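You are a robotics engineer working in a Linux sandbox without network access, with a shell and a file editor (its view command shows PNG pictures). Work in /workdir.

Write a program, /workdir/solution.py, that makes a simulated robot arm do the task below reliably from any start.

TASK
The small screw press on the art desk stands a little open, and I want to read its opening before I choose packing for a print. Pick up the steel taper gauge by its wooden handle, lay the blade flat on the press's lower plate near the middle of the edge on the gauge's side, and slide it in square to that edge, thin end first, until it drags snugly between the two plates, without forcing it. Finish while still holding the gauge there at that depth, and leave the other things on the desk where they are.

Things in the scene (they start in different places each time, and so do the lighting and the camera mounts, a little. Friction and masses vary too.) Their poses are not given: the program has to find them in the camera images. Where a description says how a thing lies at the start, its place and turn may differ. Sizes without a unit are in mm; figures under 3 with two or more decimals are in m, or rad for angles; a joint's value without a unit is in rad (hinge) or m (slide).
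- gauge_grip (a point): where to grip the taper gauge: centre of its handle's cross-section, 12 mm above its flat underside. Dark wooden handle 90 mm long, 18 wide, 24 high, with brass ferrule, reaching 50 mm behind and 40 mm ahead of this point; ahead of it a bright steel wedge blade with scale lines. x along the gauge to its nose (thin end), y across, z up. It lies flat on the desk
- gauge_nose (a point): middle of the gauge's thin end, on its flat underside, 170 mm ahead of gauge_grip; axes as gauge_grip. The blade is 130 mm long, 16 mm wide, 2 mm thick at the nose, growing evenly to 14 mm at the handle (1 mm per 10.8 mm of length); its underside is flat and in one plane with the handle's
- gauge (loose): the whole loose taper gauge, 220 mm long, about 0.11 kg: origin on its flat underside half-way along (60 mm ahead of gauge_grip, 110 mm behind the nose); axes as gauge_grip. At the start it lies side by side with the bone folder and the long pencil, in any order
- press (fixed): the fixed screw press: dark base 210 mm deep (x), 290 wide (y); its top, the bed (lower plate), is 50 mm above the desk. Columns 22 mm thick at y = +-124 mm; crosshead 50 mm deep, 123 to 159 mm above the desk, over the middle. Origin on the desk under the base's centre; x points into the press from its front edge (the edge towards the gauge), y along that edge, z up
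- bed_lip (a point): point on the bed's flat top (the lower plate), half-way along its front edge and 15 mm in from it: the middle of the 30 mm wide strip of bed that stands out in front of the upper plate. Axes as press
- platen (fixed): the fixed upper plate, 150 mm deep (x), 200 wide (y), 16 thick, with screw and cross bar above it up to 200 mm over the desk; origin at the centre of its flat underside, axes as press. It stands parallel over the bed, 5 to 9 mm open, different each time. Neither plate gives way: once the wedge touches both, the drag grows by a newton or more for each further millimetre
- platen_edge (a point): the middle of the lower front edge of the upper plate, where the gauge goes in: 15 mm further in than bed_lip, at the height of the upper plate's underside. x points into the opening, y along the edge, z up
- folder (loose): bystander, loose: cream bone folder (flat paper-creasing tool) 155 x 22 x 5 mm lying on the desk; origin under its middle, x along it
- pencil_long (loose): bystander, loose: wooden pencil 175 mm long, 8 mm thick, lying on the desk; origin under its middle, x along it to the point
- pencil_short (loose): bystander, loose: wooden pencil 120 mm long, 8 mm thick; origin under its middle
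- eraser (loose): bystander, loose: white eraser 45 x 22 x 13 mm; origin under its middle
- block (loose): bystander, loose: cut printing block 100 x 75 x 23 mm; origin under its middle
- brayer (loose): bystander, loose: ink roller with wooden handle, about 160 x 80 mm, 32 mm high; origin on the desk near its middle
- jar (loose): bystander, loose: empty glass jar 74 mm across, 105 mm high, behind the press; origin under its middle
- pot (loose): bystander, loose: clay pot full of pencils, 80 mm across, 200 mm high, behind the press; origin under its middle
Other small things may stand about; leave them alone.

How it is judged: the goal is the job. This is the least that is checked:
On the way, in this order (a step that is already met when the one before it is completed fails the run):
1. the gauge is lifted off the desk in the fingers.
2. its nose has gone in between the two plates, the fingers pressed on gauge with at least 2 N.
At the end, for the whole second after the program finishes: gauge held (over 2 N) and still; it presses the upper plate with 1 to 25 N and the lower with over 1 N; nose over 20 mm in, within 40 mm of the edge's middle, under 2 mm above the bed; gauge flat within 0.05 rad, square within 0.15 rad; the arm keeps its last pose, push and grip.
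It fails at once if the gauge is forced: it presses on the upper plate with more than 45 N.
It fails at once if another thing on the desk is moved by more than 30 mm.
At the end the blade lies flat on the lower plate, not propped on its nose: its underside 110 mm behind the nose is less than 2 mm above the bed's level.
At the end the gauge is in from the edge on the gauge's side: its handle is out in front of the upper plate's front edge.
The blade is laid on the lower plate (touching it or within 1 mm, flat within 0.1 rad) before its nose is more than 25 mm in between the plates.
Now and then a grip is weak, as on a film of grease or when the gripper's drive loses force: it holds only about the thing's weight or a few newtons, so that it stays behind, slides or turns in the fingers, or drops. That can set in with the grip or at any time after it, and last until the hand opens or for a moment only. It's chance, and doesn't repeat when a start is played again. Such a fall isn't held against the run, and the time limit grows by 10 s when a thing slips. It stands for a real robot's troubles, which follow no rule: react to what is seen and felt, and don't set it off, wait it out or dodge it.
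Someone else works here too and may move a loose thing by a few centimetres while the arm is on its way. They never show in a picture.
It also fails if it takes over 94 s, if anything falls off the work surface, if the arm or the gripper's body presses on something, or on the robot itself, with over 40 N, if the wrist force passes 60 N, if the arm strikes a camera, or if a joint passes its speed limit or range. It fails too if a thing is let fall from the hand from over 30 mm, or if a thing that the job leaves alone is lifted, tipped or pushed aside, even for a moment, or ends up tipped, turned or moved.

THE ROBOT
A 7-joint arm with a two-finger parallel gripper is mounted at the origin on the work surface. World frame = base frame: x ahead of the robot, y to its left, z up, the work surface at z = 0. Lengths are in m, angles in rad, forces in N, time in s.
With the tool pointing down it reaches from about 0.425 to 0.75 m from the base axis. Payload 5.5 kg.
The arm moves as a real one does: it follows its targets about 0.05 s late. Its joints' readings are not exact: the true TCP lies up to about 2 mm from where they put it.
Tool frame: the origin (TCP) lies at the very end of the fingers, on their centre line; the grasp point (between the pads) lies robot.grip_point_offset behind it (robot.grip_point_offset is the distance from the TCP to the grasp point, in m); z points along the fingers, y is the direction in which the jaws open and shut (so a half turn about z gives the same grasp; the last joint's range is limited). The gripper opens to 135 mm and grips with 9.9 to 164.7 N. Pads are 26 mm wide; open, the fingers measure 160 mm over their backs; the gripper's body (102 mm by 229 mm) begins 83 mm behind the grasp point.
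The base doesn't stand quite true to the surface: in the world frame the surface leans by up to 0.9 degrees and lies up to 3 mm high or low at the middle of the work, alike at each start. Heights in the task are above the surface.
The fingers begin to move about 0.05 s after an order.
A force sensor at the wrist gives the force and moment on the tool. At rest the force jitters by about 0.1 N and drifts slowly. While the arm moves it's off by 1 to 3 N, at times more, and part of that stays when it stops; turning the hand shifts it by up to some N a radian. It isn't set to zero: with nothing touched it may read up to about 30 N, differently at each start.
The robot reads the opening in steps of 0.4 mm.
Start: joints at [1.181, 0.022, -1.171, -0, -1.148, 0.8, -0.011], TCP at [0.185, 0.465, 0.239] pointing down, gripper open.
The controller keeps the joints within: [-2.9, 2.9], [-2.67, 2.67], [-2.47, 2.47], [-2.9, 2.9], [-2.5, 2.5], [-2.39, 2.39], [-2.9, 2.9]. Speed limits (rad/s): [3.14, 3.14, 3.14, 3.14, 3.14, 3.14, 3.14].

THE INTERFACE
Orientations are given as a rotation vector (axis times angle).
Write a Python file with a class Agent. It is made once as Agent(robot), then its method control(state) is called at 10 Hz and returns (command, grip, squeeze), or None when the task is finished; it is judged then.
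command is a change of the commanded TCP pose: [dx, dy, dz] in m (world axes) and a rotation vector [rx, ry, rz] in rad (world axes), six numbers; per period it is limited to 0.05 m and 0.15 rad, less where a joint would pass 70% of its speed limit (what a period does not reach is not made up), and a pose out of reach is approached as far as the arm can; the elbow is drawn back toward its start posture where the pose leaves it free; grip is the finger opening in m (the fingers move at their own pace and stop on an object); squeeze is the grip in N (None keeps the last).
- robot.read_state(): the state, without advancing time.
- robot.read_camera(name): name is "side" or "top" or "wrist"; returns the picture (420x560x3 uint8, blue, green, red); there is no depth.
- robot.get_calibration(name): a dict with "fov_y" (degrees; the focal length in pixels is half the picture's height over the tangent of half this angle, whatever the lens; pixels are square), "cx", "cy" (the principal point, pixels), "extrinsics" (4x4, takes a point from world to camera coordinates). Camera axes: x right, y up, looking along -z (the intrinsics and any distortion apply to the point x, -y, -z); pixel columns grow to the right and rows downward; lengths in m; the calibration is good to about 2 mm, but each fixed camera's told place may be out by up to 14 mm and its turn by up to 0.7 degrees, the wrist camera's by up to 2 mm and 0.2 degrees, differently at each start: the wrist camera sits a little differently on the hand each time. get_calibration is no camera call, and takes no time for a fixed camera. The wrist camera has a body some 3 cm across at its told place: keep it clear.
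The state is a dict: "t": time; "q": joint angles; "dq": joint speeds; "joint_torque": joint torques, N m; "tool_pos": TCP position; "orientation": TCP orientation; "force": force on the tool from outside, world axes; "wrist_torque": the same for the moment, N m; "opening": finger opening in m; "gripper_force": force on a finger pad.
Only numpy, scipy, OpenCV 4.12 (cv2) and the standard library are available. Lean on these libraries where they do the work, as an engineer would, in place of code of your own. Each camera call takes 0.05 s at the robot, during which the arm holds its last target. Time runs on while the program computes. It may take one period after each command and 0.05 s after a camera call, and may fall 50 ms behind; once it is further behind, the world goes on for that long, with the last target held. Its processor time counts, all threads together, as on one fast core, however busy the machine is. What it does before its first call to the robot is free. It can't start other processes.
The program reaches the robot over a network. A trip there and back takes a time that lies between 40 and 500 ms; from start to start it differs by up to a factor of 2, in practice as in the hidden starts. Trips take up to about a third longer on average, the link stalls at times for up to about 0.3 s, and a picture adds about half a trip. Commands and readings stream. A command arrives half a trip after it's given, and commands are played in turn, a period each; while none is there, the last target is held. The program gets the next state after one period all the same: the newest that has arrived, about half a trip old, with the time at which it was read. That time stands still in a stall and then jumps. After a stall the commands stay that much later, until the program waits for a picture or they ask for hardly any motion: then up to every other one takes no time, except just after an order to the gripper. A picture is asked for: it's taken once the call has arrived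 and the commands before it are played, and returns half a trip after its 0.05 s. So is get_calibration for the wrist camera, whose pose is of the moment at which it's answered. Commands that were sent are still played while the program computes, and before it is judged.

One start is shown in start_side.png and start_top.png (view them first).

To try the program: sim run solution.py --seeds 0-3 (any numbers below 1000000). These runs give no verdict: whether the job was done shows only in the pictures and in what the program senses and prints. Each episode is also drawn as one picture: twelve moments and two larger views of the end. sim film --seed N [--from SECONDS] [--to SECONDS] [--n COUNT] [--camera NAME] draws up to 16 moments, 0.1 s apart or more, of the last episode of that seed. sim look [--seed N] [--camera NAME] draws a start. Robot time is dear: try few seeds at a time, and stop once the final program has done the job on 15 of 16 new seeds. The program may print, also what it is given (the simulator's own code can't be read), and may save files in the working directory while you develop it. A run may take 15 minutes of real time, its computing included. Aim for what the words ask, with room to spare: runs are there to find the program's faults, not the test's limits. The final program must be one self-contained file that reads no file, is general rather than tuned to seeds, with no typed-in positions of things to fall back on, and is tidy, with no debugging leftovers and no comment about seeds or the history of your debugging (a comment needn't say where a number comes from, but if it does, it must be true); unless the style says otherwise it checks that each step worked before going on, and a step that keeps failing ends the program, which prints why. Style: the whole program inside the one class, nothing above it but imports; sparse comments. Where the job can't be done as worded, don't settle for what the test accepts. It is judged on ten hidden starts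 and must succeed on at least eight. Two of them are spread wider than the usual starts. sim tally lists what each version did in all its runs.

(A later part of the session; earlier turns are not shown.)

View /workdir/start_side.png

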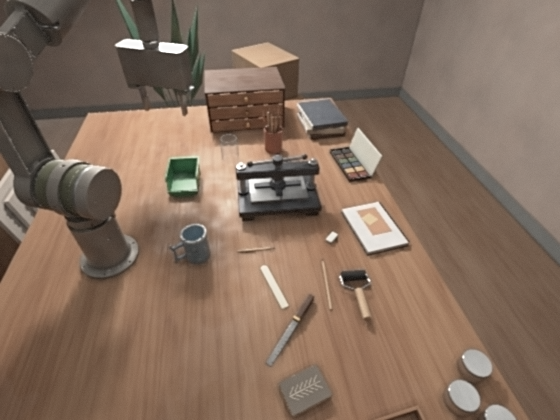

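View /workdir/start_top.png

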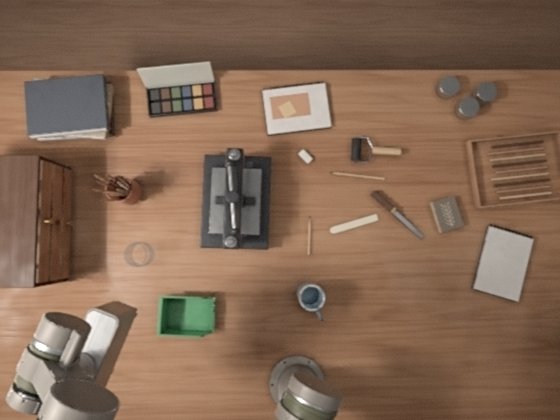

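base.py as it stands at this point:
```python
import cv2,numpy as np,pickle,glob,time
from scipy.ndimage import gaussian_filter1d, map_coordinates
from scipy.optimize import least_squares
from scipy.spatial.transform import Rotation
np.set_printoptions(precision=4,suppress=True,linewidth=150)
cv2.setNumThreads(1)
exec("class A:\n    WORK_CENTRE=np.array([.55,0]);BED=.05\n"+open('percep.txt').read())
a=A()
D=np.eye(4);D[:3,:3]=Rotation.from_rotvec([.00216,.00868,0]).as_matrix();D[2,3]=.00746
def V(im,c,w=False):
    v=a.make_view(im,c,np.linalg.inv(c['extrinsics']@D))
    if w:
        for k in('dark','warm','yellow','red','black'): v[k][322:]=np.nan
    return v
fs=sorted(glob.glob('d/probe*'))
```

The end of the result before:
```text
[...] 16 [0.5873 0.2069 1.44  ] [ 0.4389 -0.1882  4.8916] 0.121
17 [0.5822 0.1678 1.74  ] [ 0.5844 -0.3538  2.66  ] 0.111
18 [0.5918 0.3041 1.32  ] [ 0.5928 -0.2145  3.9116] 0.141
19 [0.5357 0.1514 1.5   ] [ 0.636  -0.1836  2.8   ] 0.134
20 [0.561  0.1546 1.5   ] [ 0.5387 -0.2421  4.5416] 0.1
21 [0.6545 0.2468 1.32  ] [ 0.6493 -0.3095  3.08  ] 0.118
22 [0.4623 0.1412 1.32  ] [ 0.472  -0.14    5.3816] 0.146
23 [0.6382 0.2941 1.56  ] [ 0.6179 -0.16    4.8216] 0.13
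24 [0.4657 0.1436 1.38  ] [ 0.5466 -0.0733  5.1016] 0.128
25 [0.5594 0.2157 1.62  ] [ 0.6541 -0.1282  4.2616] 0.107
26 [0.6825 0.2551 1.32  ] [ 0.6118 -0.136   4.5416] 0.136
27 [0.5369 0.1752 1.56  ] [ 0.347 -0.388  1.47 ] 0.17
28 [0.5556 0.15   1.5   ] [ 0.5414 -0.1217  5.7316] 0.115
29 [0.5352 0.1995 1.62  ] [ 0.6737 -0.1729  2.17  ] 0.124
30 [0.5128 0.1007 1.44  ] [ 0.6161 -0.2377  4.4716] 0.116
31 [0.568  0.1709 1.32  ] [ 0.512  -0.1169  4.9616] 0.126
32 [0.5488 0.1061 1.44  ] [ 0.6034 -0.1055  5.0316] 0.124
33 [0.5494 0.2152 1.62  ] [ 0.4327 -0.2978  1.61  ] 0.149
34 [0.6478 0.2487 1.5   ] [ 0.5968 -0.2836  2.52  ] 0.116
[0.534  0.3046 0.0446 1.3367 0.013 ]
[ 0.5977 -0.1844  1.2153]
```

```bash
cd /workdir; cat > t4.py <<'E'
from base import *
for gam in (1,1.5,2.2):
  print(gam)
  for f in fs:
    log,p=pickle.load(open(f,'rb'))
    v=V(p[0][1],p[0][3]);pr=a.spot_press(v)
    G=lambda im:(im/160.)**gam*160/gam
    for i in (3,4,5):
        print(' press',a.fit_press(V(G(p[i][1]),p[i][3],1),pr),a.q)
    for i in (6,7,8):
        v=V(p[i][1],p[i][3],1);g2=a.spot_gauge(v,np.array([.6,-.18]),.12);r=a.fit_gauge(V(G(p[i][1]),p[i][3],1),g2);m,h,fo,pp=a.dbg
        print(' g',pp,a.q,np.linalg.norm(h[0]-h[1],axis=1).mean()/np.linalg.norm(m[0]-m[1],axis=1).mean()*16, (h-m)[2:].mean(1).ravel())
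im=cv2.imread('pics/look_21.png');cv2.imwrite('m.png',cv2.resize(im[130:280,320:450],None,fx=5,fy=5,interpolation=cv2.INTER_CUBIC))
E
python3 t4.py
```

View /workdir/m.png

```text
1
 press [0.5632 0.1913 0.0451 1.8031 0.0131] [0.875  0.5625 0.375  1.     0.5625 0.5   ]
 press [0.5621 0.1929 0.0452 1.8047 0.0134] [1. 1. 1. 1. 1. 1.]
 press [0.5628 0.1927 0.0462 1.8037 0.0115] [1. 1. 1. 1. 1. 1.]
 g [ 0.6436 -0.1219  4.1459] [0.875 1.    1.    1.   ] 17.880322407605036 [-0.1573 -0.0904 -0.1185 -0.1058]
 g [ 0.6442 -0.1191  4.1448] [0.625 1.    1.    1.   ] 18.29172128837616 [ 0.19   -0.1523  0.0444 -0.4057]
 g [ 0.6464 -0.1113  4.1813] [0.4375 0.8125 0.     0.    ] 18.362938220981633 [  2.5544 -12.4458   0.8758 -13.1689]
 press [0.534  0.3046 0.0446 1.3367 0.013 ] [1. 1. 1. 1. 1. 1.]
 press [0.5331 0.3059 0.0456 1.3362 0.0115] [1.     1.     0.8125 1.     1.     0.6875]
 press None [0.5   0.625 0.    0.    0.    0.   ]
 g [ 0.6004 -0.1854  1.2323] [1.     0.0625 1.     1.    ] 19.059757530346786 [-0.4256  0.0129  0.1137 -0.2338]
 g [ 0.5996 -0.1827  1.2328] [1.     0.1875 1.     1.    ] 19.074621653905236 [-0.1536 -0.52    0.2399 -0.0287]
 g [ 0.5978 -0.1844  1.2161] [0.0625 1.     1.     1.    ] 17.909574045718273 [ 0.1365  0.3162  0.2432 -0.5942]
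1.5
 press [0.5631 0.1913 0.0463 1.8032 0.0118] [0.875  0.5625 0.375  1.     0.5    0.4375]
 press [0.5621 0.1927 0.0458 1.8035 0.0125] [1. 1. 1. 1. 1. 1.]
 press [0.5628 0.1926 0.0462 1.8027 0.0115] [1. 1. 1. 1. 1. 1.]
 g [ 0.6445 -0.1229  4.1375] [0.0625 1.     1.     1.    ] 19.55999178099584 [-0.0144 -0.0805 -0.1918 -0.1027]
 g [ 0.6442 -0.1196  4.1454] [0.125 1.    1.    1.   ] 19.43475516864471 [ 0.1607  0.0042 -0.0084 -0.2954]
 g [ 0.6531 -0.0995  4.1847] [0.0625 0.8125 0.     0.    ] 20.992863100373327 [-1.6046 -2.7333 -3.9083 -0.8302]
 press [0.534  0.3046 0.0456 1.3365 0.0114] [1. 1. 1. 1. 1. 1.]
 press [0.533  0.306  0.0461 1.3361 0.0106] [1.     1.     0.8125 1.     1.     0.6875]
 press None [0.1875 0.1875 0.     0.     0.     0.    ]
 g [ 0.6044 -0.1869  1.2513] [1.     0.     1.     0.8125] 19.40142779246719 [-0.0651  0.3154  0.2824 -0.8239]
 g [ 0.6033 -0.1841  1.2596] [1.     0.625  1.     0.8125] 18.20848309493008 [-0.3401  0.0037  0.7669  0.2568]
 g [ 0.606  -0.1879  1.2574] [0.9375 0.     1.     0.3125] 19.43022681266425 [-0.0495  0.1136  0.1465 -1.2133]
2.2
 press [0.5631 0.1913 0.047  1.8033 0.0105] [0.875  0.5625 0.4375 1.     0.5    0.375 ]
 press [0.5622 0.1928 0.0469 1.8032 0.011 ] [1.     0.9375 1.     1.     1.     1.    ]
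 press [0.5629 0.1925 0.046  1.8018 0.0115] [1. 1. 1. 1. 1. 1.]
 g [ 0.6458 -0.1243  4.1329] [0.125  0.9375 1.     1.    ] 18.19861428737176 [-0.5454 -0.0417  0.0375 -0.188 ]
 g [ 0.646  -0.1214  4.1351] [0.5625 0.875  1.     1.    ] 17.10270552836349 [ 0.1633 -0.7876  0.0974  0.1612]
 g [ 0.653  -0.099   4.1888] [0.     0.8125 0.     0.    ] 21.57846008904946 [-2.0903 -2.519  -3.762  -0.8053]
 press [0.534  0.3046 0.0463 1.3364 0.0097] [1. 1. 1. 1. 1. 1.]
 press None [0.8125 0.625  0.75   1.     0.     0.    ]
 press None [0.     0.1875 0.     0.     0.     0.    ]
 g [ 0.6055 -0.186   1.251 ] [1.     0.125  0.1875 0.6875] 19.28774248128041 [-1.4531  1.2404  0.4185 -0.1742]
 g [ 0.6041 -0.1833  1.2563] [0.9375 0.6875 0.4375 0.8125] 18.422294877417414 [-1.5307 -0.137   0.2451 -0.1444]
 g [ 0.6068 -0.1889  1.2606] [1. 0. 1. 0.] 19.470374821109733 [-0.2622  0.0737  0.0322 -2.2698]
```

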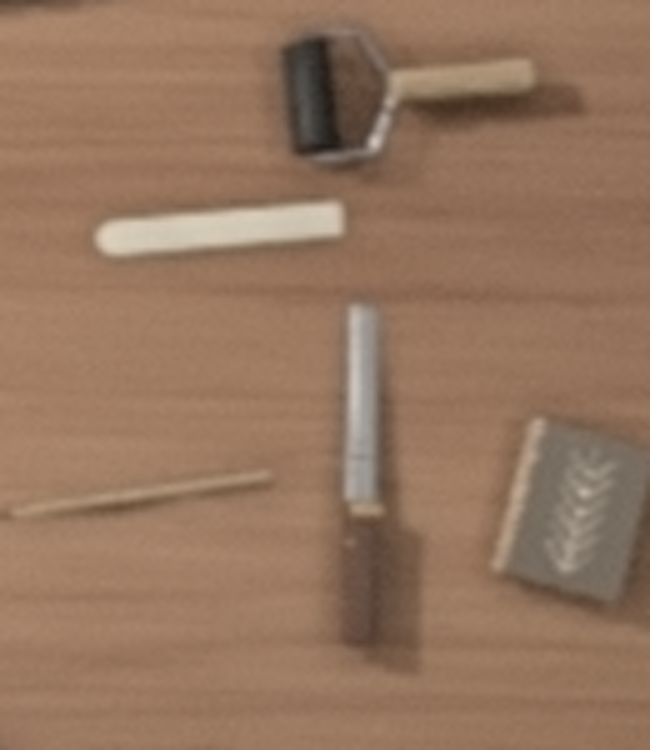

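```bash
cd /workdir; python3 - <<'E'
s=open('percep.txt').read()
s=s.replace('''        total = blue + green + red + 15
''','''        total = blue + green + red + 15
        wood = np.percentile((blue / (red + 1))[::4, ::4], 25)
''')
s=s.replace('"red": red - blue,','"wood": wood * red - blue,').replace('("red", 8','("wood", 8')
s=s.replace("0.5 * np.maximum(grey, 0)","0.5 * np.maximum(grey - 0.06, 0)")
s=s.replace("(left[1] + right[1] + 2 * np.maximum(left[1], right[1])) / 4","(left[1] + right[1]) / 2")
open('percep.txt','w').write(s)
E
sed -i "s/'red'/'wood'/" base.py t2.py;sed -i 's/(1,1.5,2.2)/(1,)/' t4.py;  python3 t4.py; python3 t2.py | tail -32
```

```text
1
 press None [0.8125 0.25   0.375  0.625  0.     0.3125]
 press [0.557  0.2168 0.0423 1.8072 0.0142] [0.75   0.8125 0.8125 0.     0.625  0.6875]
 press [0.557  0.2206 0.0439 1.804  0.0124] [0.8125 0.6875 1.     0.     0.6875 0.0625]
 g [ 0.6435 -0.1215  4.1478] [1. 1. 1. 1.] 15.738532924061676 [ 0.1521 -0.2533 -0.1239  0.1826]
 g [ 0.6441 -0.1183  4.1459] [1. 1. 1. 1.] 16.237245654909177 [ 0.3629  0.1695 -0.5017 -0.1994]
 g [ 0.6653 -0.0899  4.1396] [0.75   0.6875 0.     0.    ] 16.362544443341324 [0.9431 1.5997 0.2051 3.632 ]
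 press None [0.75   0.8125 0.875  0.     0.6875 0.6875]
 press None [0.75  0.875 0.25  0.    1.    0.   ]
 press None [0.25   0.4375 0.     0.     0.     0.    ]
 g [ 0.5978 -0.1846  1.2215] [1. 1. 1. 1.] 16.698628762519554 [-0.1297  0.247   0.171  -0.3503]
 g [ 0.5971 -0.1819  1.2214] [1.     1.     0.9375 1.    ] 17.013131208369202 [-0.5769 -0.0951  0.2394  0.0123]
 g [ 0.5986 -0.185   1.2196] [1. 1. 1. 1.] 16.093602130082107 [-0.0584  0.2386  0.1749 -0.8112]
1 [0.547  0.3105 1.32  ] [ 0.6076 -0.1889  1.26  ] 0.141
2 [0.5724 0.1901 1.8   ] [ 0.6464 -0.1149  4.1916] 0.149
3 [0.594  0.2726 1.32  ] [ 0.5316 -0.181   4.3316] 0.149
4 [0.4976 0.2406 1.56  ] [ 0.4835 -0.3204  1.47  ] 0.113
5 [0.5211 0.25   1.32  ] [ 0.4807 -0.1605  5.4516] 0.131
6 [0.4901 0.2348 1.44  ] [ 0.5237 -0.1617  4.6116] 0.147
7 [0.5688 0.1942 1.5   ] [ 0.4681 -0.2964  0.21  ] 0.11
8 [0.4815 0.278  1.38  ] [ 0.5428 -0.3596  1.47  ] 0.136
11 [0.6082 0.1573 1.68  ] [ 0.4744 -0.1725  6.2216] 0.136
12 [0.5191 0.1215 1.74  ] [ 0.6264 -0.1844  1.54  ] 0.161
13 [0.6136 0.171  1.38  ] [ 0.5385 -0.2536  1.47  ] 0.16
14 [0.5072 0.1555 1.32  ] [ 0.5444 -0.2191  2.1   ] 0.149
15 [0.5165 0.1694 1.38  ] [ 0.504 -0.161  0.   ] 0.122
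16 [0.5873 0.2069 1.44  ] [ 0.4352 -0.1922  4.9616] 0.129
17 [0.5822 0.1678 1.74  ] [ 0.5844 -0.3538  2.66  ] 0.118
18 [0.5918 0.3041 1.32  ] [ 0.5928 -0.2145  3.9116] 0.146
19 [0.5357 0.1514 1.5   ] [ 0.636  -0.1836  2.8   ] 0.142
20 [0.561  0.1546 1.5   ] [ 0.5387 -0.2421  4.5416] 0.105
21 [0.6545 0.2468 1.32  ] [ 0.4457 -0.297   6.2216] 0.128
22 [0.4623 0.1412 1.32  ] [ 0.4753 -0.1377  5.3116] 0.149
23 [0.6382 0.2941 1.56  ] [ 0.6179 -0.16    4.8216] 0.137
24 [0.4657 0.1436 1.38  ] [ 0.5466 -0.0733  5.1016] 0.137
25 [0.5594 0.2157 1.62  ] [ 0.6541 -0.1282  4.2616] 0.117
26 [0.6825 0.2551 1.32  ] [ 0.6118 -0.136   4.5416] 0.14
27 [0.5369 0.1752 1.56  ] [ 0.347 -0.388  1.47 ] 0.17
28 [0.5556 0.15   1.5   ] [ 0.5414 -0.1217  5.7316] 0.121
29 [0.5352 0.1995 1.62  ] [ 0.672  -0.1705  2.17  ] 0.13
30 [0.5128 0.1007 1.44  ] [ 0.6161 -0.2377  4.4716] 0.132
31 [0.568  0.1709 1.32  ] [ 0.512  -0.1169  4.9616] 0.14
32 [0.5488 0.1061 1.44  ] [ 0.6109 -0.1041  4.9616] 0.14
33 [0.5494 0.2152 1.62  ] [ 0.4359 -0.3036  1.61  ] 0.156
34 [0.6478 0.2487 1.5   ] [ 0.5968 -0.2836  2.52  ] 0.126
```

```bash
cd /workdir; cat > t5.py <<'E'
import pickle,glob,numpy as np
np.set_printoptions(precision=3,suppress=True,linewidth=150)
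log,_=pickle.load(open(glob.glob('d/touch*')[0],'rb'))
F=np.array([l['force'] for l in log]);M=np.array([l['wrist_torque'] for l in log])
on=np.where((F[1:,2]-F[0,2]>4)&(F[:-1,2]-F[0,2]<=4))[0]
for i in on:
    if log[i]['tool_pos'][2]>.02: continue
    for k in (-22,-16,-10,-6,-3,2,4,6,8): print(k,log[i+k]['tool_pos']*1e3,F[i+k]-F[i-28:i-24].mean(0),M[i+k]-M[i-28:i-24].mean(0))
    print()
E
python3 t5.py
```

```text
-22 [301.2   331.316  12.163] [ 0.027 -0.149 -0.135] [-0.004 -0.001 -0.003]
-16 [300.345 330.403  10.762] [-0.257 -0.062  0.12 ] [ 0.005  0.005 -0.007]
-10 [300.082 330.122   8.69 ] [-0.173  0.123 -0.008] [ 0.003  0.    -0.005]
-6 [300.031 330.062   7.796] [-0.284 -0.314  0.034] [-0.01   0.013 -0.002]
-3 [299.758 329.772   6.403] [-0.181 -0.09   0.071] [ 0.004 -0.007  0.   ]
2 [299.613 329.612   5.495] [-1.781 -1.95  10.518] [-0.452  0.544  0.019]
4 [299.617 329.615   5.448] [-4.043 -4.273 21.484] [-1.005  1.194  0.035]
6 [299.622 329.624   5.421] [-6.025 -6.131 30.4  ] [-1.494  1.728  0.038]
8 [299.622 329.621   5.418] [-6.47  -6.677 30.828] [-1.632  1.866  0.049]

-22 [720.21  120.039   6.265] [ 0.044 -0.13  -0.075] [ 0.003 -0.003  0.001]
-16 [720.247 120.683   4.636] [-0.209  0.021  0.118] [-0.001  0.004 -0.001]
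-10 [720.607 120.742   3.157] [-0.208 -0.117 -0.105] [-0.001  0.008  0.002]
-6 [721.037 120.155   2.32 ] [-0.16  -0.225  0.062] [-0.002  0.016  0.005]
-3 [721.3   120.2     1.741] [ 0.079 -0.053  0.072] [-0.002  0.004  0.009]
2 [721.406 120.213   1.37 ] [-1.192 -0.063 14.507] [0.025 0.392 0.004]
4 [721.421 120.216   1.342] [-4.344 -0.551 19.692] [-0.073  1.22   0.018]
6 [721.41  120.212   1.303] [-4.668 -0.503 26.814] [-0.072  1.371  0.009]
8 [721.414 120.213   1.308] [-4.676 -0.386 26.882] [-0.064  1.362  0.011]

-22 [530.058  90.522   9.709] [ 0.199  0.03  -0.185] [ 0.004 -0.017 -0.003]
-16 [530.283  90.559   8.21 ] [ 0.258  0.131 -0.181] [ 0.004 -0.023 -0.002]
-10 [530.207  90.543   6.058] [ 0.321  0.402 -0.509] [ 0.014 -0.024 -0.002]
-6 [529.801  90.482   5.111] [ 0.199 -0.106 -0.334] [ 0.009 -0.02   0.006]
-3 [530.133  90.537   4.07 ] [ 0.095  0.143 -0.211] [ 0.002 -0.025  0.006]
2 [530.204  90.549   2.969] [-3.672 -0.848 10.152] [-0.112  1.016  0.017]
4 [530.199  90.543   2.964] [-3.38  -0.802 11.274] [-0.101  0.972  0.018]
6 [530.205  90.542   2.921] [-5.436 -1.082 20.653] [-0.153  1.577  0.021]
8 [530.205  90.545   2.922] [-5.323 -0.947 20.778] [-0.153  1.581  0.023]

-22 [ 609.819 -370.263    7.51 ] [ 0.208 -0.08  -0.028] [ 0.001 -0.007  0.005]
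-16 [ 609.816 -370.257    5.63 ] [ 0.078 -0.145  0.507] [-0.003  0.     0.007]
-10 [ 609.823 -370.261    3.894] [ 0.035 -0.119  0.499] [ 0.005 -0.001 -0.   ]
-6 [ 609.804 -370.253    2.619] [ 0.325 -0.135  0.392] [-0.007 -0.007  0.004]
-3 [ 609.789 -370.24     1.937] [ 0.233 -0.135  0.29 ] [-0.013  0.001 -0.002]
2 [ 609.77  -370.228    1.262] [-2.691  1.557 14.597] [ 0.506  0.817 -0.003]
4 [ 609.758 -370.223    1.249] [-2.398  1.504 15.997] [ 0.483  0.772 -0.003]
6 [ 609.759 -370.226    1.248] [-2.42   1.556 15.974] [ 0.478  0.771 -0.003]
8 [ 609.757 -370.224    1.247] [-2.473  1.582 16.126] [ 0.489  0.77  -0.002]

-22 [ 300.816 -399.585   10.926] [ 0.011 -0.326  0.005] [0.003 0.004 0.006]
-16 [ 299.88  -399.759    8.731] [-0.265 -0.293 -0.008] [0.003 0.003 0.004]
-10 [ 299.846 -399.713    7.418] [ 0.094 -0.06  -0.272] [ 0.002 -0.004 -0.003]
-6 [ 299.568 -399.335    5.862] [-0.059  0.321 -0.133] [ 0.012 -0.007 -0.003]
-3 [ 299.451 -399.168    4.962] [-0.153  0.167 -0.039] [ 0.006 -0.001  0.003]
2 [ 299.298 -398.962    3.913] [-1.313  2.473  9.722] [ 0.551  0.427 -0.02 ]
4 [ 299.3   -398.969    3.873] [-2.759  4.503 18.209] [ 1.109  0.832 -0.028]
6 [ 299.298 -398.971    3.846] [-3.764  6.259 25.341] [ 1.572  1.155 -0.036]
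8 [ 299.3   -398.977    3.845] [-4.421  6.965 26.101] [ 1.765  1.291 -0.036]
```

```bash
cd /workdir; python3 - <<'E'
s=open('percep.txt').read()
i=s.index("    def fit_press"); j=s.index("    def fit_gauge")
s=s[:i]+'''    def fit_press(self, view, rough):
        """(x, y, yaw) of the press from the outlines of its two plates, or None."""
        def edges(p):
            x, y, yaw, bevel, top = p
            lines = []
            for feature, step, front, half, z in (("warm", 0.04, bevel - 0.105, 0.145 - bevel, self.BED),
                                                  ("black", 8, -0.075, 0.1, top)):
                lines.append((feature, step, (front, 0.01 - half, z), (front, half - 0.01, z), (-1, 0, 0)))
                lines += [(feature, step, (front + 0.004, s * half, z), (-0.04, s * half, z), (0, s, 0))
                          for s in (-1, 1)]
            return self.place_edges(lines, x, y, yaw)

        p, _ = self.fit_edges(view, lambda p: edges(p)[:3], [*rough, 0.002, 0.073], (0.035, 0.012))
        p, found = self.fit_edges(view, edges, p, (0.005, 0.003))
        self.q = found, p
        return p[:3] if found[0] > 0.5 and found.mean() > 0.5 and abs(p[3]) < 0.008 else None

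'''+s[j:]
i=s.index("        def edges(p):\n            frame, origin")
s=s[:i]+'''        p, found = self.fit_edges(view, lambda p: self.place_edges(lines, *p), rough, (0.012, 0.005, 0.003))
        self.q = found
        return p if found[:2].min() > 0.4 and found[3] > 0.5 else None
'''
s=s.replace("    def fit_edges(",'''    def place_edges(self, lines, x, y, yaw):
        frame, origin = self.place(np.eye(3), 0, 0, 0, yaw), [x, y, 0]
        return [(f, step, a @ frame + origin, b @ frame + origin, n @ frame) for f, step, a, b, n in lines]

    def fit_edges(''')
s=s.replace("(0.012, 0.005, 0.003))\n","(0.012, 0.005, 0.003))\n").replace("(1, 0, 0))]\n\n        p, found","(1, 0, 0))]\n        p, found")
open('percep.txt','w').write(s)
E
python3 t4.py
cat > head.txt <<'E'
import cv2
import numpy as np
from scipy.ndimage import gaussian_filter1d, map_coordinates
from scipy.optimize import least_squares
from scipy.spatial.transform import Rotation


class Agent:
    DESK_LEAN = (0.0022, 0.0087, 0.0)
    DESK_HEIGHT = 0.0075
    WORK_CENTRE = np.array([0.55, 0.0])
    BED = 0.05
    GRASP_Z = 0.004
    SQUEEZE = 90.0
    DEAD_ZONE = 0.3
    BODY_ROW = 322

    def __init__(self, robot):
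        cv2.setNumThreads(1)
        self.robot = robot
        self.desk = Rotation.from_rotvec(self.DESK_LEAN)
        self.grip, self.squeeze = 0.135, self.SQUEEZE
        self.history = []
        self.script = self.run()

    def control(self, state):
        self.sense(state)
        command = next(self.script, None)
        return None if command is None else (command, self.grip, self.squeeze)

    def sense(self, state):
        to_desk = self.desk.inv()
        self.state = state
        self.tcp = to_desk.apply(state["tool_pos"] - np.array([0, 0, self.DESK_HEIGHT]))
        self.hand = to_desk * Rotation.from_rotvec(state["orientation"])
        self.history.append(np.r_[to_desk.apply(state["force"]), to_desk.apply(state["wrist_torque"]), self.tcp])

    @staticmethod
    def frame(rotation, position):
        matrix = np.eye(4)
        matrix[:3, :3], matrix[:3, 3] = rotation.as_matrix(), position
        return matrix

    def camera_pose(self, lens):
        return np.linalg.inv(lens["extrinsics"] @ self.frame(self.desk, [0, 0, self.DESK_HEIGHT]))

    def look(self):
        yield from self.wait(2)
        image = self.robot.read_camera("wrist")
        self.sense(self.robot.read_state())
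        view = self.make_view(image, self.lens, self.frame(self.hand, self.tcp) @ self.mount)
        for feature in ("dark", "warm", "wood", "yellow", "black"):
            view[feature][self.BODY_ROW:] = np.nan
        self.pics.append((image, view["P"], self.state, self.pose.copy()))
        return view

    def step(self, pose):
        turn = Rotation.from_euler("ZYX", [pose[3], pose[4], np.pi])
        command = np.r_[self.desk.apply(pose[:3] - self.pose[:3]),
                        self.desk.apply((turn * self.turn.inv()).as_rotvec())]
        self.pose, self.turn = np.array(pose, float), turn
        return command

    def wait(self, periods):
        for _ in range(periods):
            yield np.zeros(6)

    def polar(self, pose):
        azimuth = np.arctan2(pose[1], pose[0])
        wrist = np.clip((pose[3] - azimuth) % (2 * np.pi), self.DEAD_ZONE, 2 * np.pi - self.DEAD_ZONE)
        return np.array([np.hypot(pose[0], pose[1]), azimuth, pose[2], wrist, pose[4]])

    def move(self, pose, speed=0.3, spin=1.3):
        a, b = self.polar(self.pose), self.polar(pose)
        length = np.linalg.norm((b - a)[:3] * [1, a[0], 1])
        periods = int(np.ceil(15 * max(length / speed, abs(b - a)[3] / spin, np.sqrt(length) * 1.4, 0.1)))
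        for u in np.arange(1, periods + 1) / periods:
            r, azimuth, z, wrist, pitch = a + (b - a) * u * u * (3 - 2 * u)
            yield self.step(np.array([r * np.cos(azimuth), r * np.sin(azimuth), z, azimuth + wrist, pitch]))

    def over(self, thing, ahead, z):
        return np.r_[self.place([ahead, 0, z], thing[0], thing[1], 0, thing[2]), thing[2], 0]

    def run(self):
        self.pics = []
        self.turn = self.hand
        self.pose = np.r_[self.tcp, self.hand.as_euler("ZYX")[0], 0]
        self.lens = self.robot.get_calibration("wrist")
        self.mount = np.linalg.inv(self.frame(self.hand, self.tcp)) @ self.camera_pose(self.lens)
        lens = self.robot.get_calibration("top")
        top = self.make_view(self.robot.read_camera("top"), lens, self.camera_pose(lens))
        press = self.spot_press(top)
        gauge = self.spot_gauge(top, self.WORK_CENTRE + [0, -0.1], 0.38)
        if (press[:2] - gauge[:2]) @ [np.cos(press[2]), np.sin(press[2])] < 0:
            press[2] += np.pi
        yield from self.move(self.over(press, -0.175, 0.245))
        yield from self.move(self.over(press, -0.175, 0.17))
        view = yield from self.look()
        print(press)
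        press = self.fit_press(view, press)
        print(press, self.q)
        yield from self.move(self.over(gauge, 0.04, 0.17))
        view = yield from self.look()
        gauge = self.spot_gauge(view, self.over(gauge, 0.06, 0)[:2], 0.13)
        gauge = self.fit_gauge(view, gauge)
        print(gauge, self.q)
        self.grip = 0.05
        yield from self.move(self.over(gauge, 0.0, 0.045))
        view = yield from self.look()
        gauge = self.fit_gauge(view, gauge)
        print(gauge, self.q)
        self.grip = 0.036
        yield from self.move(self.over(gauge, 0.0, self.GRASP_Z))
        yield from self.wait(2)
        self.grip = 0.0
        yield from self.wait(6)
        view = yield from self.look()
        print(self.fit_gauge(view, gauge), self.q, self.state)
        yield from self.move(self.pose + [0, 0, 0.02, 0, 0])
        view = yield from self.look()
        yield from self.move(self.pose + [0, 0, 0.045, 0, 0])
        yield from self.move(self.over(press, -0.29, 0.069))
        view = yield from self.look()
        yield from self.move(self.over(press, -0.253, 0.062))
        view = yield from self.look()
        self.press = press
        self.mark = [len(self.history)]
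        yield from self.wait(6)
        zero = np.mean(self.history[-4:], 0)
        while self.history[-1][2] - zero[2] < 1.2 and self.pose[2] > 0.046:
            yield self.step(self.pose - [0, 0, 0.0002, 0, 0])
        yield from self.wait(10)
        ahead = np.r_[np.cos(press[2]), np.sin(press[2]), 0, 0, 0]
        for i in range(330):
            w = self.history[-1] - zero
            if -w[:2] @ ahead[:2] > 6 or abs(w[2]) > 10:
                break
            yield self.step(self.pose + 0.0003 * ahead + [0, 0, 0.00002 * (w[2] - 1.5), 0, 0])
        yield from self.wait(15)
        view = yield from self.look()
        for d in ([0, 0, .0001, 0, 0], [0, 0, -.0001, 0, 0], [0, 0, 0, 0, .001], [0, 0, 0, 0, -.001]):
            for i in range(5):
                yield self.step(self.pose + d)
            yield from self.wait(8)

E
cat > wrap.txt <<'E'


import pickle, time
np.set_printoptions(precision=4, suppress=True, linewidth=170)
Base = Agent
class Agent(Base):
    def control(self, state):
        if not hasattr(self, "dlog"): self.dlog = []
        try:
            out = super().control(state)
        except Exception:
            import traceback; print(traceback.format_exc()); out = None
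        self.dlog.append((state, self.history[-1], self.pose.copy(), self.hand.as_euler("ZYX"), len(self.history)))
        if out is None:
            name = "d/run_%d.pkl" % (time.time() * 100 % 1e8); print(name)
            pickle.dump(dict(log=self.dlog, pics=self.pics, press=getattr(self, "press", None), mark=getattr(self, "mark", None)), open(name, "wb"))
        return out
E
cat head.txt percep.txt wrap.txt > dev.py; sim run dev.py --seeds 0-2
```

```text
1
 press [0.563  0.1923 1.8036] (array([0.875 , 0.5625, 0.4375, 1.    , 0.5   , 0.5   ]), array([0.563 , 0.1923, 1.8036, 0.0032, 0.0759]))
 press [0.562  0.193  1.8042] (array([1., 1., 1., 1., 1., 1.]), array([0.562 , 0.193 , 1.8042, 0.0023, 0.0749]))
 press [0.5628 0.1925 1.8024] (array([1., 1., 1., 1., 1., 1.]), array([0.5628, 0.1925, 1.8024, 0.0022, 0.0737]))
 g [ 0.6435 -0.1215  4.1478] [1. 1. 1. 1.] 15.738532924061676 [ 0.1521 -0.2533 -0.1239  0.1826]
 g [ 0.6441 -0.1183  4.1459] [1. 1. 1. 1.] 16.237245654909177 [ 0.3629  0.1695 -0.5017 -0.1994]
 g [ 0.6653 -0.0899  4.1396] [0.75   0.6875 0.     0.    ] 16.362544443341324 [0.9431 1.5997 0.2051 3.632 ]
 press [0.5339 0.3042 1.3372] (array([0.9375, 0.9375, 1.    , 1.    , 1.    , 1.    ]), array([0.5339, 0.3042, 1.3372, 0.0036, 0.0733]))
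 press [0.5333 0.3053 1.3359] (array([0.9375, 0.625 , 0.8125, 1.    , 1.    , 0.75  ]), array([0.5333, 0.3053, 1.3359, 0.0025, 0.0738]))
 press None (array([0.875 , 0.4375, 0.1875, 0.0625, 0.3125, 0.125 ]), array([0.583 , 0.2211, 1.3373, 0.0706, 0.0743]))
 g [ 0.5978 -0.1846  1.2215] [1. 1. 1. 1.] 16.698628762519554 [-0.1297  0.247   0.171  -0.3503]
 g [ 0.5971 -0.1819  1.2214] [1.     1.     0.9375 1.    ] 17.013131208369202 [-0.5769 -0.0951  0.2394  0.0123]
 g [ 0.5986 -0.185   1.2196] [1. 1. 1. 1.] 16.093602130082107 [-0.0584  0.2386  0.1749 -0.8112]
seed 0: ran (68.95 s, 0.62 s of it while the program computed)
  peaks (forces smoothed over 0.04 s; joint_speed as a share of its limit): {'wrist_N': 6.9, 'joint_speed': 0.35}
  printed:
    [0.547  0.3105 1.32  ]
    [0.5346 0.3051 1.3362] (array([0.9375, 1.    , 1.    , 1.    , 1.    , 1.    ]), array([0.5346, 0.3051, 1.3362, 0.0031, 0.074 ]))
    [ 0.598  -0.1851  1.2194] [1. 1. 1. 1.]
    [ 0.599  -0.1847  1.218 ] [1. 1. 0. 1.]
    None [0.125  0.1875 0.     0.5   ] {'t': 11.7, 'q': array([-0.3071,  0.4271, -1.2165, -0.0016, -0.8994,  0.6075,  1.4069]), 'dq': array([ 0.    ,  0.0003,  0.0006, -0.001 ,  0.0015,  0.0009, -0.0005]), 'joint_torque': array([ 13.504 , -31.8332,  53.8158, -10.7898,  -2.3601,  -4.3384,   0.8903]), 'tool_pos': array([ 0.599 , -0.1849,  0.0054]), 'orientation': array([-2.3695, -2.0524,  0.0095]), 'force': array([  3.666 ,   6.0684, -12.5933]), 'wrist_torque': array([ 0.1995, -0.2301, -0.0661]), 'gripper_force': 6.180253699421883, 'opening': 0.018096}
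    d/run_22462775.pkl
seed 1: ran (52.13 s, 0.57 s of it while the program computed)
  peaks (forces smoothed over 0.04 s; joint_speed as a share of its limit): {'wrist_N': 13.17, 'joint_speed': 0.41}
  printed:
    [0.5558 0.217  1.8   ]
    [0.5621 0.1916 1.8032] (array([1., 1., 1., 1., 1., 1.]), array([0.5621, 0.1916, 1.8032, 0.0023, 0.0744]))
    [ 0.6449 -0.1184  4.1472] [1. 1. 1. 1.]
    [ 0.6446 -0.1197  4.145 ] [1. 1. 0. 1.]
    [ 0.6443 -0.1205  4.1477] [1. 1. 0. 1.] {'t': 12.9167, 'q': array([-0.1931,  0.5064, -1.1195,  0.0011, -0.8654,  0.6574, -1.1966]), 'dq': array([ 0.0004, -0.0011,  0.0009,  0.0005,  0.001 , -0.0001,  0.    ]), 'joint_torque': array([-11.5882, -24.9921,  51.1697,   6.3465,  -3.0241,  -4.1758,   1.002 ]), 'tool_pos': array([ 0.6451, -0.1198,  0.0057]), 'orientation': array([ 1.5085, -2.7502, -0.0085]), 'force': array([ 2.3553, -7.1466,  3.6235]), 'wrist_torque': array([ 0.0247, -0.3607,  0.089 ]), 'gripper_force': 89.99349117279053, 'opening': 0.017719}
    d/run_22461921.pkl
seed 2: ran (17.97 s, 0.58 s of it while the program computed)
  peaks (forces smoothed over 0.04 s; joint_speed as a share of its limit): {'wrist_N': 3.24, 'joint_speed': 0.41}; upsets: ['gauge was moved 19 mm at 9.0 s']
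  printed:
    [0.5942 0.2817 1.38  ]
    None (array([0.375, 1.   , 1.   , 1.   , 1.   , 1.   ]), array([0.5786, 0.2765, 1.3725, 0.0042, 0.0712]))
    [ 0.5434 -0.1924  4.3921] [1. 1. 1. 1.]
    [ 0.5438 -0.1933  4.3913] [1. 1. 0. 1.]
    [ 0.5422 -0.193   4.5096] [1. 1. 0. 1.] {'t': 14.575, 'q': array([-0.351 ,  0.29  , -1.3739,  0.0009, -0.9547,  0.5323, -1.7205]), 'dq': array([-0.0022, -0.0007,  0.0006, -0.0002,  0.0009,  0.0002,  0.0006]), 'joint_torque': array([-11.6286, -40.1007,  37.5459,   2.7438,   9.0372,  -1.4591,  -0.473 ]), 'tool_pos': array([ 0.5439, -0.1926,  0.0063]), 'orientation': array([ 1.9844, -2.4303, -0.0134]), 'force': array([ 0.1294, -2.3484, -9.4038]), 'wrist_torque': array([-0.2796, -0.15  ,  0.0574]), 'gripper_force': 89.9992847442627, 'opening': 0.017719}
    Traceback (most recent call last):
      File "/workdir/dev.py", line 304, in control
        out = super().control(state)
      File "/workdir/dev.py", line 28, in control
        command = next(self.script, None)
      File "/workdir/dev.py", line 122, in run
        yield from self.move(self.over(press, -0.29, 0.069))
                             ~~~~~~~~~^^^^^^^^^^^^^^^^^^^^^
      File "/workdir/dev.py", line 82, in over
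        return np.r_[self.place([ahead, 0, z], thing[0], thing[1], 0, thing[2]), thing[2], 0]
                                               ~~~~~^^^
    TypeError: 'NoneType' object is not subscriptable
    
    d/run_22459138.pkl
seed 0 drawn, picture: /workdir/pics/film_7_0.png
seed 1 drawn, picture: /workdir/pics/film_7_1.png
seed 2 drawn, picture: /workdir/pics/film_7_2.png
3 run
```

View /workdir/pics/film_7_0.png

```bash
cd /workdir; cat > show.py <<'E'
import pickle,sys,cv2,numpy as np
rows=[]
for f in sys.argv[1:]:
    d=pickle.load(open(f,'rb'));im=[p[0][:330] for p in d['pics']]
    print([(round(p[2]['t'],1),round(p[2]['gripper_force'],1),round(p[2]['opening']*1e3,1)) for p in d['pics']])
    im+= [im[0]*0]*(-len(im)%4)
    rows+=[np.hstack(im[i:i+4]) for i in range(0,len(im),4)]
cv2.imwrite('m.png',np.vstack(rows))
E
python3 show.py d/run_22462775.pkl d/run_22461921.pkl d/run_22459138.pkl
```

View /workdir/m.png

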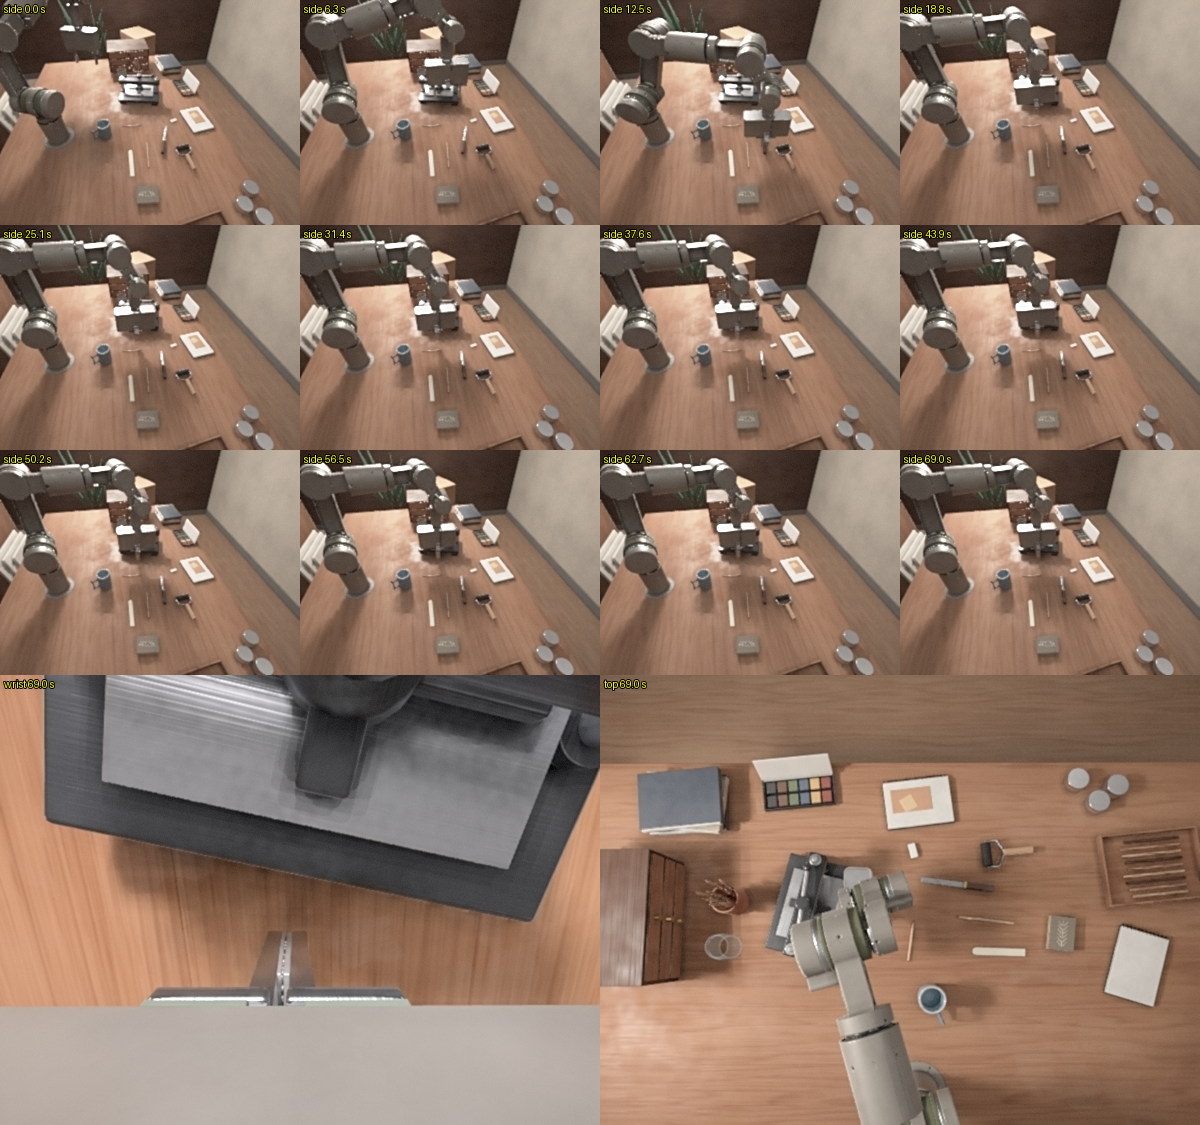

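```text
[(5.2, 0.0, 135.0), (7.7, 0.0, 135.0), (9.5, 0.0, 50.1), (11.7, 6.2, 18.1), (12.9, 0.0, 0.4), (15.6, 0.0, 0.4), (17.0, 0.0, 0.4), (62.0, 0.0, 0.4)]
[(5.3, 0.0, 135.0), (9.2, 0.0, 135.0), (10.9, 0.0, 50.1), (12.9, 90.0, 17.7), (13.9, 90.0, 17.7), (17.9, 90.0, 17.7), (19.1, 90.0, 17.7), (45.3, 90.0, 17.7)]
[(5.5, 0.0, 135.0), (10.6, 0.0, 135.0), (12.4, 0.0, 50.1), (14.6, 90.0, 17.7), (15.8, 90.0, 17.7)]
```

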